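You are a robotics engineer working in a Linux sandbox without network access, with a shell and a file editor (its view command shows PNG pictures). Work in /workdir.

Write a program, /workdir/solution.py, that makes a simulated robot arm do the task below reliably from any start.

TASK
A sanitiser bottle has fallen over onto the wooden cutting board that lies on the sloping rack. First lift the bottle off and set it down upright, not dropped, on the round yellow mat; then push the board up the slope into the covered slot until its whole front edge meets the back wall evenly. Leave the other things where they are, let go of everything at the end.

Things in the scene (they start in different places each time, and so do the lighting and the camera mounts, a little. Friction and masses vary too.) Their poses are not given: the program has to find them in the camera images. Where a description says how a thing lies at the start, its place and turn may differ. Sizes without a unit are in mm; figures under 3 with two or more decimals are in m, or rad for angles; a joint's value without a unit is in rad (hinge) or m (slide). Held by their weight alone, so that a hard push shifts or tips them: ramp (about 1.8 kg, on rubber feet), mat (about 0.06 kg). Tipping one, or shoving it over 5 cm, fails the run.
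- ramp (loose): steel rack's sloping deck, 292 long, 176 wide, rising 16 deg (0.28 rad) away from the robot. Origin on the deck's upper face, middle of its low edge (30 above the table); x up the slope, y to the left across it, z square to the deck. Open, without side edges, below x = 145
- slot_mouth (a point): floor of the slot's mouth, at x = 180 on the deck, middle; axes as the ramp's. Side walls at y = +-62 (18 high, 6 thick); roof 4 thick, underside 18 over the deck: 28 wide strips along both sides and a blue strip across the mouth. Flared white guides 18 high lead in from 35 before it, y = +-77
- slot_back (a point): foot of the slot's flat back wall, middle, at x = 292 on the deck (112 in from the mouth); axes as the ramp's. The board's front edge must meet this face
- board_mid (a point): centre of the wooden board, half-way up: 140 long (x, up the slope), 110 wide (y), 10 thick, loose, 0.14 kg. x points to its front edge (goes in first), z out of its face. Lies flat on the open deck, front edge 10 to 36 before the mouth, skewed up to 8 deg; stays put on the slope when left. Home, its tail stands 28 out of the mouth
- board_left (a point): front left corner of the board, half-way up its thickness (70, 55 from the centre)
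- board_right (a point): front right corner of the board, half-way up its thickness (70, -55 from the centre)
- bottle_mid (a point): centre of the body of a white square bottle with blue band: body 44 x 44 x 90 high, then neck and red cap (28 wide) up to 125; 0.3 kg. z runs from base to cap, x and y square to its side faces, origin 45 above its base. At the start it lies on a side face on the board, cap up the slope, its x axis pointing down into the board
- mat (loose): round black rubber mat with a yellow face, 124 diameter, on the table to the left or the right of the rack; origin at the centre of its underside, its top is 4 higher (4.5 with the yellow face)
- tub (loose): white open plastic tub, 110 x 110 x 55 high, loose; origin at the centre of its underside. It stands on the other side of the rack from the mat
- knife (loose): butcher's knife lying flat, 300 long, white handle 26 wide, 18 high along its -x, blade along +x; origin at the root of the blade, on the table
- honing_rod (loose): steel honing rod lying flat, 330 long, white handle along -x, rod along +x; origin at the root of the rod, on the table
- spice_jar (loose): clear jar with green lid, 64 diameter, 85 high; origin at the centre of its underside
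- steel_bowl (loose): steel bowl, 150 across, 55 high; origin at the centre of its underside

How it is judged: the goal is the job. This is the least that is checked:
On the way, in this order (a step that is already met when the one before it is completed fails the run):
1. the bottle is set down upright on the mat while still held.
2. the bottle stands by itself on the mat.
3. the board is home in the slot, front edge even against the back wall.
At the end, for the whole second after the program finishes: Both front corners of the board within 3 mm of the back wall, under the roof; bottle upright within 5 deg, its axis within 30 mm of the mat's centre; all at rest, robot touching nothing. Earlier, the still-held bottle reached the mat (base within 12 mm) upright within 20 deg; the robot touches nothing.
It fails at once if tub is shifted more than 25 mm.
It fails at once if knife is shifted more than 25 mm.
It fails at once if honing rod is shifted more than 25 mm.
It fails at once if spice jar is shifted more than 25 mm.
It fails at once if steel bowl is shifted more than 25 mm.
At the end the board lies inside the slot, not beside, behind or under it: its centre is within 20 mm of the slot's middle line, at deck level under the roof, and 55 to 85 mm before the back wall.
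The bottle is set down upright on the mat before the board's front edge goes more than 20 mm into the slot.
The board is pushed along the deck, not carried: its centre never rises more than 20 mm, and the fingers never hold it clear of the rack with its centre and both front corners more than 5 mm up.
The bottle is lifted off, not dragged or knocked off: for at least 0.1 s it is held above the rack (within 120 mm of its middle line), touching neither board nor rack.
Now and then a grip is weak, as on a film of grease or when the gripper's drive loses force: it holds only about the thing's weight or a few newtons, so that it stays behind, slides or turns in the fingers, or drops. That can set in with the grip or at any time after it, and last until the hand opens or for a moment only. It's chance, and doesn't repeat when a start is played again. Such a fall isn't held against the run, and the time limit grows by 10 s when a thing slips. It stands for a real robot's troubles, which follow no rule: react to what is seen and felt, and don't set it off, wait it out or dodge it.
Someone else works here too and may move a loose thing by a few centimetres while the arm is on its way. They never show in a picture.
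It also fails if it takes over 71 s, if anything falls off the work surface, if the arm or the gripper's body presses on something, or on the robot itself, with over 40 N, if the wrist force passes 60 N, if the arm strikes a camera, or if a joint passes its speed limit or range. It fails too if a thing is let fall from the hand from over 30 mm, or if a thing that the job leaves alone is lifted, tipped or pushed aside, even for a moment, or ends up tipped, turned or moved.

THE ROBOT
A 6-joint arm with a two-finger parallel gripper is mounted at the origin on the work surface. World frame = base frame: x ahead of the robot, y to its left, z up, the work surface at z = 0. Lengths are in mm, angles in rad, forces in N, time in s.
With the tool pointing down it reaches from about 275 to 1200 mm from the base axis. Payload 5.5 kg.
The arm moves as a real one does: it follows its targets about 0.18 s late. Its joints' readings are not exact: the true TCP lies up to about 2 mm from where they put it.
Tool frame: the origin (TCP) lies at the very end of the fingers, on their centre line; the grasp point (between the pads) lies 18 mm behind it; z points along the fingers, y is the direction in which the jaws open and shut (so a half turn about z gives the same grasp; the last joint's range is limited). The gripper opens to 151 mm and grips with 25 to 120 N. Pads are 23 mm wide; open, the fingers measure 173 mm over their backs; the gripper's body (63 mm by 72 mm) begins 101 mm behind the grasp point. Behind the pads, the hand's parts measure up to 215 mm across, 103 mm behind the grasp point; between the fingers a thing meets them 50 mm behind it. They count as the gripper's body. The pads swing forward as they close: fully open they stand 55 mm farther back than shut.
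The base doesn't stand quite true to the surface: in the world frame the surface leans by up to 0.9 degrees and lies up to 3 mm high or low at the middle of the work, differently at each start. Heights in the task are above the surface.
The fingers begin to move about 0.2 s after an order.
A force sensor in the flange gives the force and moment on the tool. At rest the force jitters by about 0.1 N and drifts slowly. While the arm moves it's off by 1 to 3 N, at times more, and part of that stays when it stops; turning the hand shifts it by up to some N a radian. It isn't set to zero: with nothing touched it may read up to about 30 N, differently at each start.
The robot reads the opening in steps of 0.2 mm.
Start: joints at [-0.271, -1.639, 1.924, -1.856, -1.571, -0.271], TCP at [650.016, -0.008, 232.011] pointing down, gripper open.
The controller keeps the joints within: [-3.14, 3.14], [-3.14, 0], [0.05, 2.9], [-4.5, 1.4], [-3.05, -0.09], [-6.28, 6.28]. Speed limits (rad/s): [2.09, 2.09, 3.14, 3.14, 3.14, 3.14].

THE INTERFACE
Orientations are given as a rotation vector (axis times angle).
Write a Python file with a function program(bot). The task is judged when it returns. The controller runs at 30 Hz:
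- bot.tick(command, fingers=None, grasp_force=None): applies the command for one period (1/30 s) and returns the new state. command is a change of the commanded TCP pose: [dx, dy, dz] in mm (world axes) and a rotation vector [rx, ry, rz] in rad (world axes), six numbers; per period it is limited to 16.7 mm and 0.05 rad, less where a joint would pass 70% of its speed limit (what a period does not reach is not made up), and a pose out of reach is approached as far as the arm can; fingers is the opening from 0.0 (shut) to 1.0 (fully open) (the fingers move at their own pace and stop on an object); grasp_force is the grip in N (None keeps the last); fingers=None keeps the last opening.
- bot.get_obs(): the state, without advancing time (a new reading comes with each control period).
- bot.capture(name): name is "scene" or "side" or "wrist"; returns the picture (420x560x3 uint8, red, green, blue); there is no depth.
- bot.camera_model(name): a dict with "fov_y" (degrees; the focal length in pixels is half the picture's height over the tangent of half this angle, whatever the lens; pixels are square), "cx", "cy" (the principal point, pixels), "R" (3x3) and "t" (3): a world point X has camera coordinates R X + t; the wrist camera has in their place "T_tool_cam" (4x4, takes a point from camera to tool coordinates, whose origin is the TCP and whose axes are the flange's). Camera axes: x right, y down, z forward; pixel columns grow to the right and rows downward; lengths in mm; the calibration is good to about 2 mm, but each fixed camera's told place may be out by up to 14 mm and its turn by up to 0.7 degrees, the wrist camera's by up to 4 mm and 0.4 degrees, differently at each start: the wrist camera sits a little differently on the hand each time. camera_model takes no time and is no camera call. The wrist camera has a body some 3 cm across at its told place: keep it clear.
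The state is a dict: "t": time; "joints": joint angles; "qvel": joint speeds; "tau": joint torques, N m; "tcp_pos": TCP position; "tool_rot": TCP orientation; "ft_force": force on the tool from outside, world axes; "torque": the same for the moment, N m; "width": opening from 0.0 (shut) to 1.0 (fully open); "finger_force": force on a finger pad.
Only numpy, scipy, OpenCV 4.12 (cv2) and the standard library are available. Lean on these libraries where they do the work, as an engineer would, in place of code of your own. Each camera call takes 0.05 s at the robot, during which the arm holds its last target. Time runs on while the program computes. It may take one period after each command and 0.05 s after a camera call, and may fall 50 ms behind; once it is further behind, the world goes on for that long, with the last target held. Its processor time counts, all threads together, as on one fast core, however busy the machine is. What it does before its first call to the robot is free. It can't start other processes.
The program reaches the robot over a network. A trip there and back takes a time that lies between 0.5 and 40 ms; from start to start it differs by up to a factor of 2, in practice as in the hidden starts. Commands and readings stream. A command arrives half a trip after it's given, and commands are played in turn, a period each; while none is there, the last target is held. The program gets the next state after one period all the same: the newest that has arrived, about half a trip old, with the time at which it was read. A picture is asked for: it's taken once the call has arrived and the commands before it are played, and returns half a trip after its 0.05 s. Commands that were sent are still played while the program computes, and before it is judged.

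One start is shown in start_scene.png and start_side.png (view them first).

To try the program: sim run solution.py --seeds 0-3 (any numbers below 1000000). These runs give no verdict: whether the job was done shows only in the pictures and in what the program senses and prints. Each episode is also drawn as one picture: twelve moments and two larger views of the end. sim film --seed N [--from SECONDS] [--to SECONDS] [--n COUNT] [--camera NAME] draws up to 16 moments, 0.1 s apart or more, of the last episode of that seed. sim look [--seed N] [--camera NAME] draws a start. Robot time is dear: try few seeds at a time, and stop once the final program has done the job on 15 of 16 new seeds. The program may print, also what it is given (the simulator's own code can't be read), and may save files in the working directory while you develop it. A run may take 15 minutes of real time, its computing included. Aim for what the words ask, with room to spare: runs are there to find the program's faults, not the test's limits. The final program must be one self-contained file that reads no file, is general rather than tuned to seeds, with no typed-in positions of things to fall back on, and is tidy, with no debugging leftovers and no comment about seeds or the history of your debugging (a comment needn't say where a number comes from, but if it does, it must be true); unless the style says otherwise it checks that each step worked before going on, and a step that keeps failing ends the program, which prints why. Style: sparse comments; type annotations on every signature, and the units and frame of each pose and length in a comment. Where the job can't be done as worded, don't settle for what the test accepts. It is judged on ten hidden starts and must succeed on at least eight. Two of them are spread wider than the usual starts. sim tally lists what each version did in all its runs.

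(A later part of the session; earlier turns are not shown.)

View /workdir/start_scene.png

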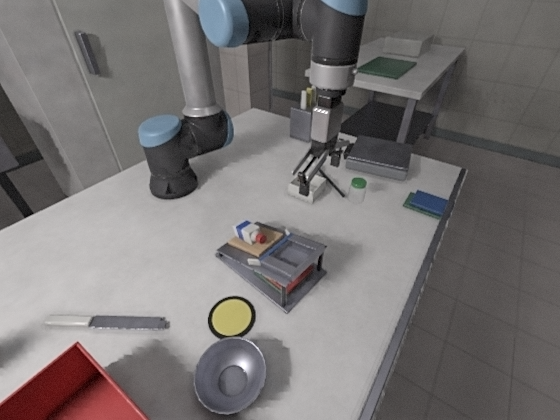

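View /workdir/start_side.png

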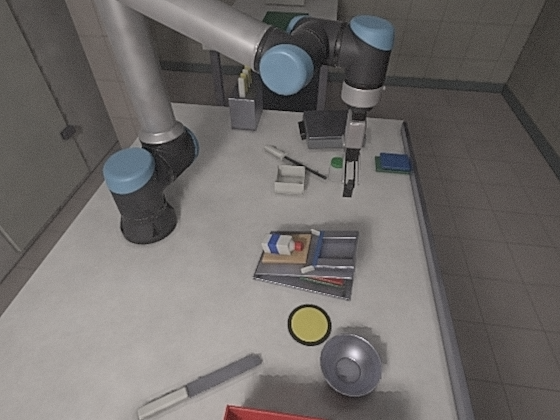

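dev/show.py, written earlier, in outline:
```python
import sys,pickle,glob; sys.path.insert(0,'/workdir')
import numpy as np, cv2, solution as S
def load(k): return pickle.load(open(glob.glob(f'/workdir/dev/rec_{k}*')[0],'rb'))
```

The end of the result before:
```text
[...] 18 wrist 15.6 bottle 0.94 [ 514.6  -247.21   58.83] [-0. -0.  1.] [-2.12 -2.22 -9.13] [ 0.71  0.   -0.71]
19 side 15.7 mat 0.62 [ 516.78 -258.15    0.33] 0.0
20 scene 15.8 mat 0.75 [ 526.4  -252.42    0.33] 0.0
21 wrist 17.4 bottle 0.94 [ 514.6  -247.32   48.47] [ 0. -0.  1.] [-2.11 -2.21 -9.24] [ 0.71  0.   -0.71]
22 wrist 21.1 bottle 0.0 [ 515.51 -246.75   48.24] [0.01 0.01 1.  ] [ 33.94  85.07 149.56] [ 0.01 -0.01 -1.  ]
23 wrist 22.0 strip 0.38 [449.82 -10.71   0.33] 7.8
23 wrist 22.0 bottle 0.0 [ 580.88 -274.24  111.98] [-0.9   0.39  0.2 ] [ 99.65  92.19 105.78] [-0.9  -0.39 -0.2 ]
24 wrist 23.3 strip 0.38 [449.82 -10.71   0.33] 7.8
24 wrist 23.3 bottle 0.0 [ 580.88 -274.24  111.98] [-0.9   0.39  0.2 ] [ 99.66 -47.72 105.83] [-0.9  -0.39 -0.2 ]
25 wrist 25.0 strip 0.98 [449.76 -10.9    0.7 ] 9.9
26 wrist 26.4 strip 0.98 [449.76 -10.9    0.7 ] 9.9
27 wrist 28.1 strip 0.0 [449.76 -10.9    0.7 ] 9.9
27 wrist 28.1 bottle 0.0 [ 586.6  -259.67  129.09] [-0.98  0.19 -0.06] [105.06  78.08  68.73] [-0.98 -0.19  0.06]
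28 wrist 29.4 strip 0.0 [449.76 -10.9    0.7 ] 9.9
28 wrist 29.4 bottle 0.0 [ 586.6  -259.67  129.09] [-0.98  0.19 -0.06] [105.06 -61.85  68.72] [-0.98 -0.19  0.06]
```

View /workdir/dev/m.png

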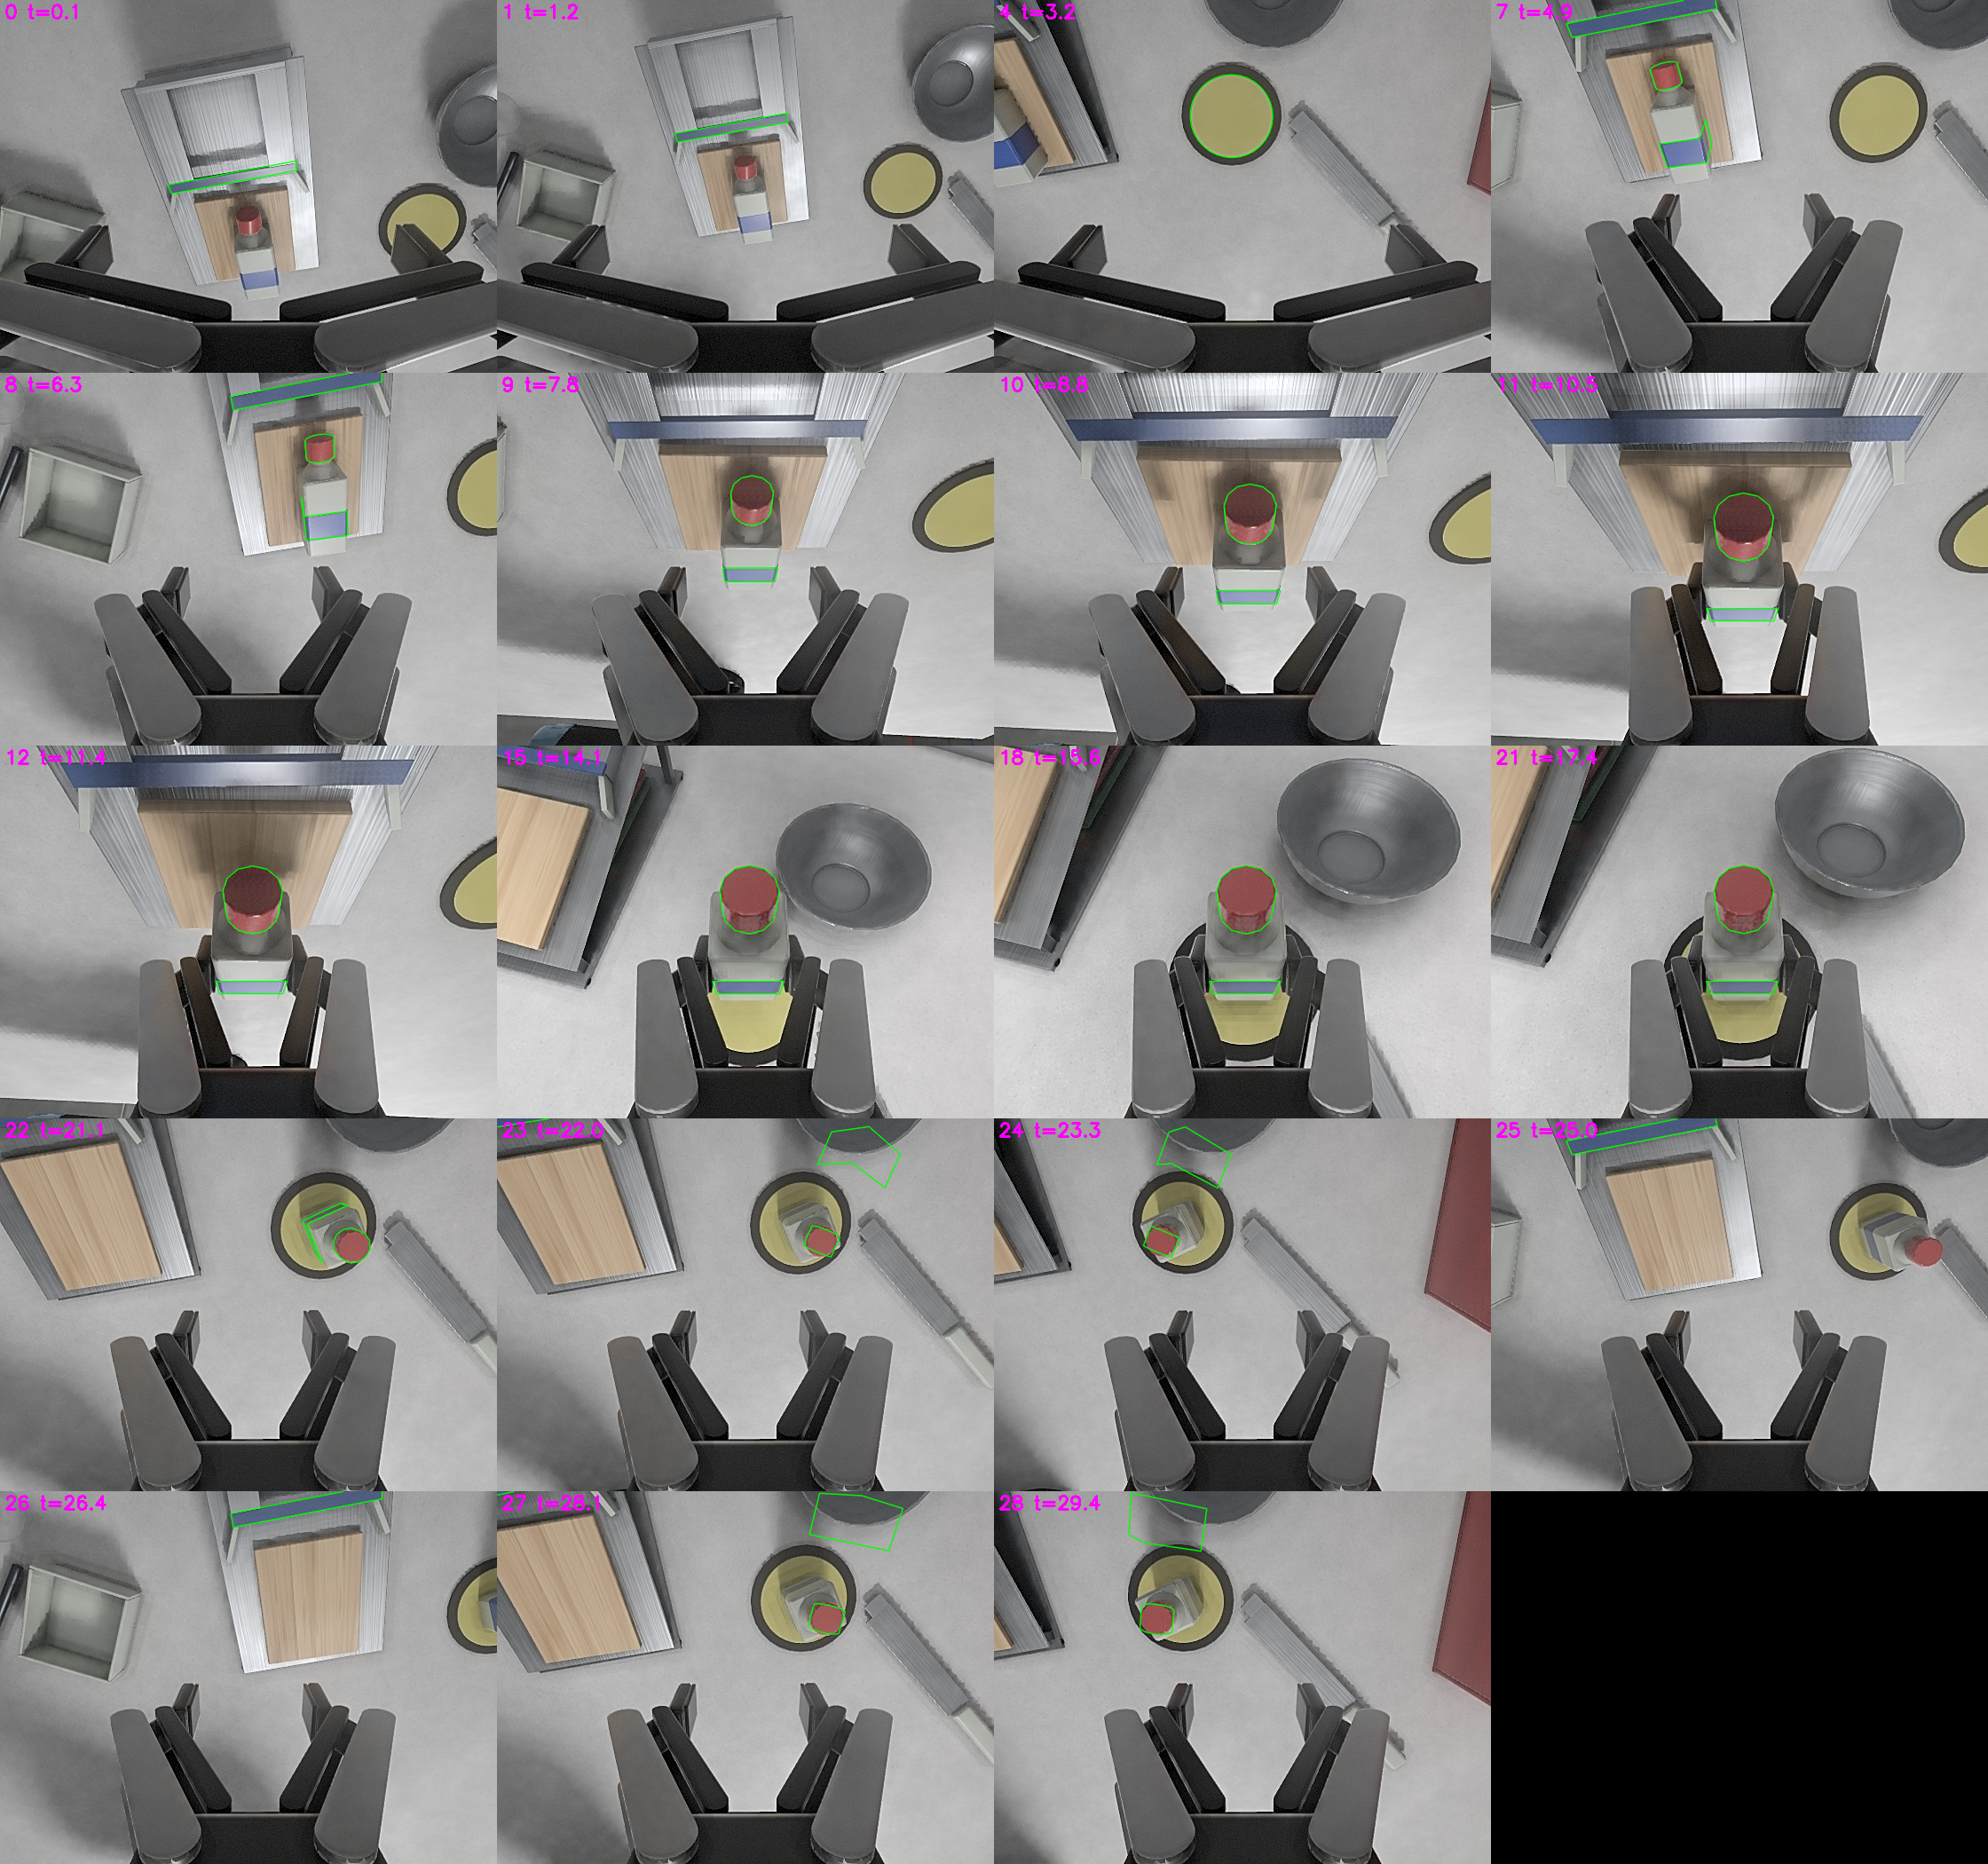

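```bash
cd /workdir; cat > dev/ft.py <<'E'
import sys; sys.path.insert(0,'/workdir/dev')
from show import *
d=load(sys.argv[1]); t0,t1=float(sys.argv[2]),float(sys.argv[3]); st=int(sys.argv[4]) if len(sys.argv)>4 else 1
P=d['ticks'][0][0]['tcp_pos'].copy()
for i,(o,c,f) in enumerate(d['ticks']):
    P=P+c[:3]
    if t0<=o['t']<=t1 and i%st==0: print(f"{o['t']:.2f}",o['tcp_pos'],P-o['tcp_pos'],o['ft_force'],round(o['width']*151,1),round(o['finger_force'],1))
E
python3 dev/ft.py 4698 9.4 11.5 3; python3 dev/ft.py 4698 16.3 18.2
```

```text
9.47 [503.28  -9.66  77.65] [-3.14 -0.56 -5.8 ] [  4.69 -16.2   -9.11] 79.9 0.0
9.57 [501.52  -9.95  74.48] [-1.65 -0.32 -3.11] [  4.7  -15.16  -8.48] 79.9 0.0
9.68 [500.45 -10.13  72.56] [-0.58 -0.14 -1.19] [  5.01 -15.45  -9.05] 79.9 0.0
9.78 [500.06 -10.21  71.77] [-0.18 -0.05 -0.41] [  4.09 -15.51  -8.34] 79.9 0.0
9.88 [499.93 -10.25  71.5 ] [-0.06 -0.02 -0.14] [  4.13 -15.49  -8.47] 79.9 0.0
9.97 [499.89 -10.26  71.41] [-0.02 -0.01 -0.04] [  4.06 -15.56  -8.83] 79.9 0.0
10.07 [499.88 -10.26  71.38] [-0.01 -0.   -0.02] [  4.14 -15.89  -8.75] 79.5 0.0
10.18 [499.88 -10.26  71.37] [-0.01 -0.01 -0.01] [  4.01 -15.75  -8.74] 64.4 0.0
10.28 [499.88 -10.27  71.37] [-0.  0. -0.] [  4.1  -15.78  -9.18] 48.3 0.0
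10.38 [499.9  -10.32  71.53] [-0.02  0.05 -0.17] [  3.09 -15.54  -4.33] 43.1 40.4
10.55 [499.89 -10.32  71.53] [-0.02  0.05  0.45] [  3.38 -15.64  -4.31] 43.1 40.4
10.65 [499.83 -10.28  71.69] [0.05 0.02 7.42] [  4.22 -15.63 -12.19] 43.1 41.1
10.75 [499.56 -10.17  74.34] [ 0.31 -0.1  14.27] [  4.55 -15.81 -13.52] 43.1 41.1
10.85 [499.62 -10.18  80.89] [ 0.25 -0.09 12.47] [  4.08 -14.82 -12.32] 43.1 41.1
10.95 [499.89 -10.24  87.71] [-0.01 -0.03  5.65] [  4.45 -15.38 -11.56] 43.1 41.1
11.05 [499.95 -10.25  91.27] [-0.07 -0.02  2.1 ] [  4.5  -15.36 -12.13] 43.1 41.1
11.15 [499.85 -10.23  92.56] [ 0.02 -0.04  0.81] [  4.66 -15.79 -13.29] 43.1 41.1
11.25 [499.8  -10.22  92.99] [ 0.07 -0.05  0.38] [  4.54 -15.98 -12.78] 43.1 41.1
16.30 [ 522.76 -245.98   50.43] [ 0.15 -0.19 -1.71] [  0.81 -16.1   -9.65] 43.1 41.2
16.33 [ 522.76 -245.98   50.1 ] [ 0.15 -0.2  -1.71] [  1.08 -16.42  -9.45] 43.1 41.2
16.37 [ 522.76 -245.98   49.77] [ 0.15 -0.19 -1.72] [  0.79 -16.86  -9.57] 43.1 41.2
16.40 [ 522.76 -245.98   49.44] [ 0.15 -0.2  -1.72] [  1.03 -16.92  -9.71] 43.1 41.2
16.43 [ 522.76 -245.98   49.11] [ 0.15 -0.2  -1.72] [  1.   -16.75  -9.35] 43.1 41.2
16.47 [ 522.76 -245.98   48.77] [ 0.15 -0.2  -1.72] [  1.02 -16.6   -9.7 ] 43.1 41.2
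16.50 [ 522.76 -245.98   48.44] [ 0.15 -0.2  -1.72] [  0.9  -16.66  -9.71] 43.1 41.2
16.53 [ 522.76 -245.98   48.11] [ 0.15 -0.19 -1.72] [  0.85 -16.07  -9.73] 43.1 41.2
16.57 [ 522.76 -245.98   47.78] [ 0.15 -0.2  -1.72] [  0.58 -16.51  -9.69] 43.1 41.2
16.60 [ 522.76 -245.98   47.44] [ 0.15 -0.19 -1.72] [  0.9  -16.29  -9.59] 43.1 41.2
16.63 [ 522.77 -245.99   47.12] [ 0.15 -0.19 -1.73] [  1.   -16.12  -9.63] 43.1 41.2
16.67 [ 522.76 -245.98   46.78] [ 0.15 -0.19 -1.73] [  0.65 -16.38  -9.38] 43.1 41.2
16.70 [ 522.76 -245.98   46.45] [ 0.15 -0.19 -1.72] [  0.37 -16.4   -9.3 ] 43.1 41.2
16.73 [ 522.76 -245.98   46.11] [ 0.15 -0.2  -1.72] [  0.8  -16.42  -9.09] 43.1 41.2
16.77 [ 522.76 -245.98   45.78] [ 0.15 -0.19 -1.72] [  0.7  -16.63  -9.41] 43.1 41.2
16.80 [ 522.76 -245.99   45.45] [ 0.15 -0.19 -1.72] [  0.7  -16.64  -9.46] 43.1 41.2
16.83 [ 522.76 -245.99   45.12] [ 0.15 -0.19 -1.73] [  0.74 -16.45  -9.93] 43.1 41.2
16.87 [ 522.76 -245.98   44.78] [ 0.15 -0.19 -1.72] [  1.21 -16.28  -9.63] 43.1 41.2
16.90 [ 522.76 -245.98   44.45] [ 0.15 -0.19 -1.72] [  1.23 -16.38  -9.69] 43.1 41.2
16.93 [ 522.76 -245.98   44.11] [ 0.15 -0.19 -1.72] [  1.07 -16.32  -9.6 ] 43.1 41.2
16.97 [ 522.76 -245.98   43.78] [ 0.15 -0.19 -1.72] [  0.82 -16.74  -9.31] 43.1 41.2
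17.00 [ 522.79 -245.99   43.48] [ 0.12 -0.19 -1.76] [ -0.1  -15.5   -3.54] 43.1 41.8
17.03 [ 522.94 -246.05   43.34] [-0.15  0.06  0.14] [ -3.37 -12.8    5.65] 43.1 42.6
17.07 [ 523.08 -246.09   43.22] [-0.29  0.1   0.26] [ -5.68 -11.54  10.82] 43.1 43.1
17.10 [ 523.18 -246.14   43.19] [-0.39  0.15  0.29] [ -5.41 -10.93  10.83] 43.1 43.1
17.13 [ 523.16 -246.12   43.23] [-0.37  0.13  0.25] [ -4.51 -12.25   7.13] 43.1 42.8
17.17 [ 523.09 -246.11   43.28] [-0.3   0.12  0.2 ] [ -2.29 -13.89   2.41] 43.1 42.3
17.20 [ 523.01 -246.1    43.32] [-0.22  0.11  0.16] [ -0.28 -14.68  -1.48] 43.1 42.0
17.23 [ 522.95 -246.09   43.36] [-0.17  0.1   0.12] [  0.89 -15.54  -3.68] 43.1 41.7
17.27 [ 522.91 -246.08   43.39] [-0.12  0.08  0.09] [  1.68 -16.18  -5.75] 43.1 41.5
17.38 [ 522.81 -246.03   43.43] [-0.02  0.04  0.06] [  2.   -16.27  -7.86] 43.1 41.3
17.42 [ 522.8  -246.02   43.43] [-0.01  0.03  0.05] [  1.75 -16.46  -7.79] 43.1 41.3
17.45 [ 522.78 -246.     43.43] [0.   0.01 0.05] [  1.76 -16.43  -7.53] 43.1 41.3
17.48 [ 522.78 -246.     43.43] [0.01 0.01 0.05] [  1.8  -16.55  -7.84] 43.1 41.3
17.52 [ 522.77 -245.99   43.43] [0.02 0.   0.05] [  2.01 -16.81  -7.95] 43.1 41.3
17.55 [ 522.77 -245.99   43.43] [ 0.02 -0.    0.05] [  1.79 -16.82  -7.92] 43.1 41.3
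17.58 [ 522.76 -245.99   43.43] [ 0.03 -0.    0.05] [  1.27 -16.3   -9.06] 43.6 19.3
17.62 [ 522.76 -245.94   43.42] [ 0.03 -0.05  0.06] [  0.86 -16.08  -6.39] 48.1 0.0
17.65 [ 522.78 -245.97   43.45] [ 0.01 -0.03  0.03] [  0.89 -16.45  -6.36] 53.4 0.0
17.68 [ 522.79 -245.98   43.47] [ 0.   -0.01  0.01] [  0.61 -16.24  -6.48] 58.8 0.0
17.72 [ 522.79 -245.99   43.48] [-0.  0.  0.] [  1.03 -16.18  -6.44] 64.1 0.0
17.75 [ 522.79 -246.     43.48] [-0.  0. -0.] [  1.37 -16.51  -6.16] 67.5 0.0
17.78 [ 522.79 -245.99   43.48] [-0.  0. -0.] [  1.32 -15.96  -6.48] 68.0 0.0
17.82 [ 522.79 -246.     43.48] [-0.  0. -0.] [  0.87 -16.24  -6.63] 68.0 0.0
17.85 [ 522.79 -245.99   43.48] [-0.  0. -0.] [  1.22 -16.09  -6.34] 68.0 0.0
17.88 [ 522.79 -245.99   43.48] [-0.36 -0.16  0.39] [  1.09 -16.22  -6.16] 68.0 0.0
17.92 [ 522.79 -245.99   43.48] [-1.38 -0.62  1.51] [  1.43 -15.99  -6.43] 68.0 0.0
17.95 [ 522.76 -246.     43.51] [-2.98 -1.35  3.27] [  1.14 -15.94  -6.57] 68.0 0.0
17.98 [ 522.61 -246.01   43.63] [-5.   -2.31  5.53] [  1.15 -15.98  -7.07] 68.0 0.0
18.02 [ 522.26 -246.13   43.97] [-7.29 -3.39  8.08] [  1.33 -15.9   -7.02] 68.0 0.0
18.05 [ 521.58 -246.38   44.62] [-9.66 -4.51 10.79] [  1.98 -15.72  -7.4 ] 68.0 0.0
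18.08 [ 520.57 -246.79   45.7 ] [-12.06  -5.63  13.45] [  2.22 -15.94  -7.64] 68.0 0.0
18.12 [ 519.16 -247.41   47.21] [-14.35  -6.68  15.98] [  3.14 -16.74  -7.18] 68.0 0.0
18.15 [ 517.34 -248.24   49.18] [-16.44  -7.62  18.31] [  2.47 -16.04  -7.51] 68.0 0.0
18.18 [ 515.11 -249.27   51.59] [-18.29  -8.42  20.37] [  2.34 -15.96  -7.22] 68.0 0.0
```

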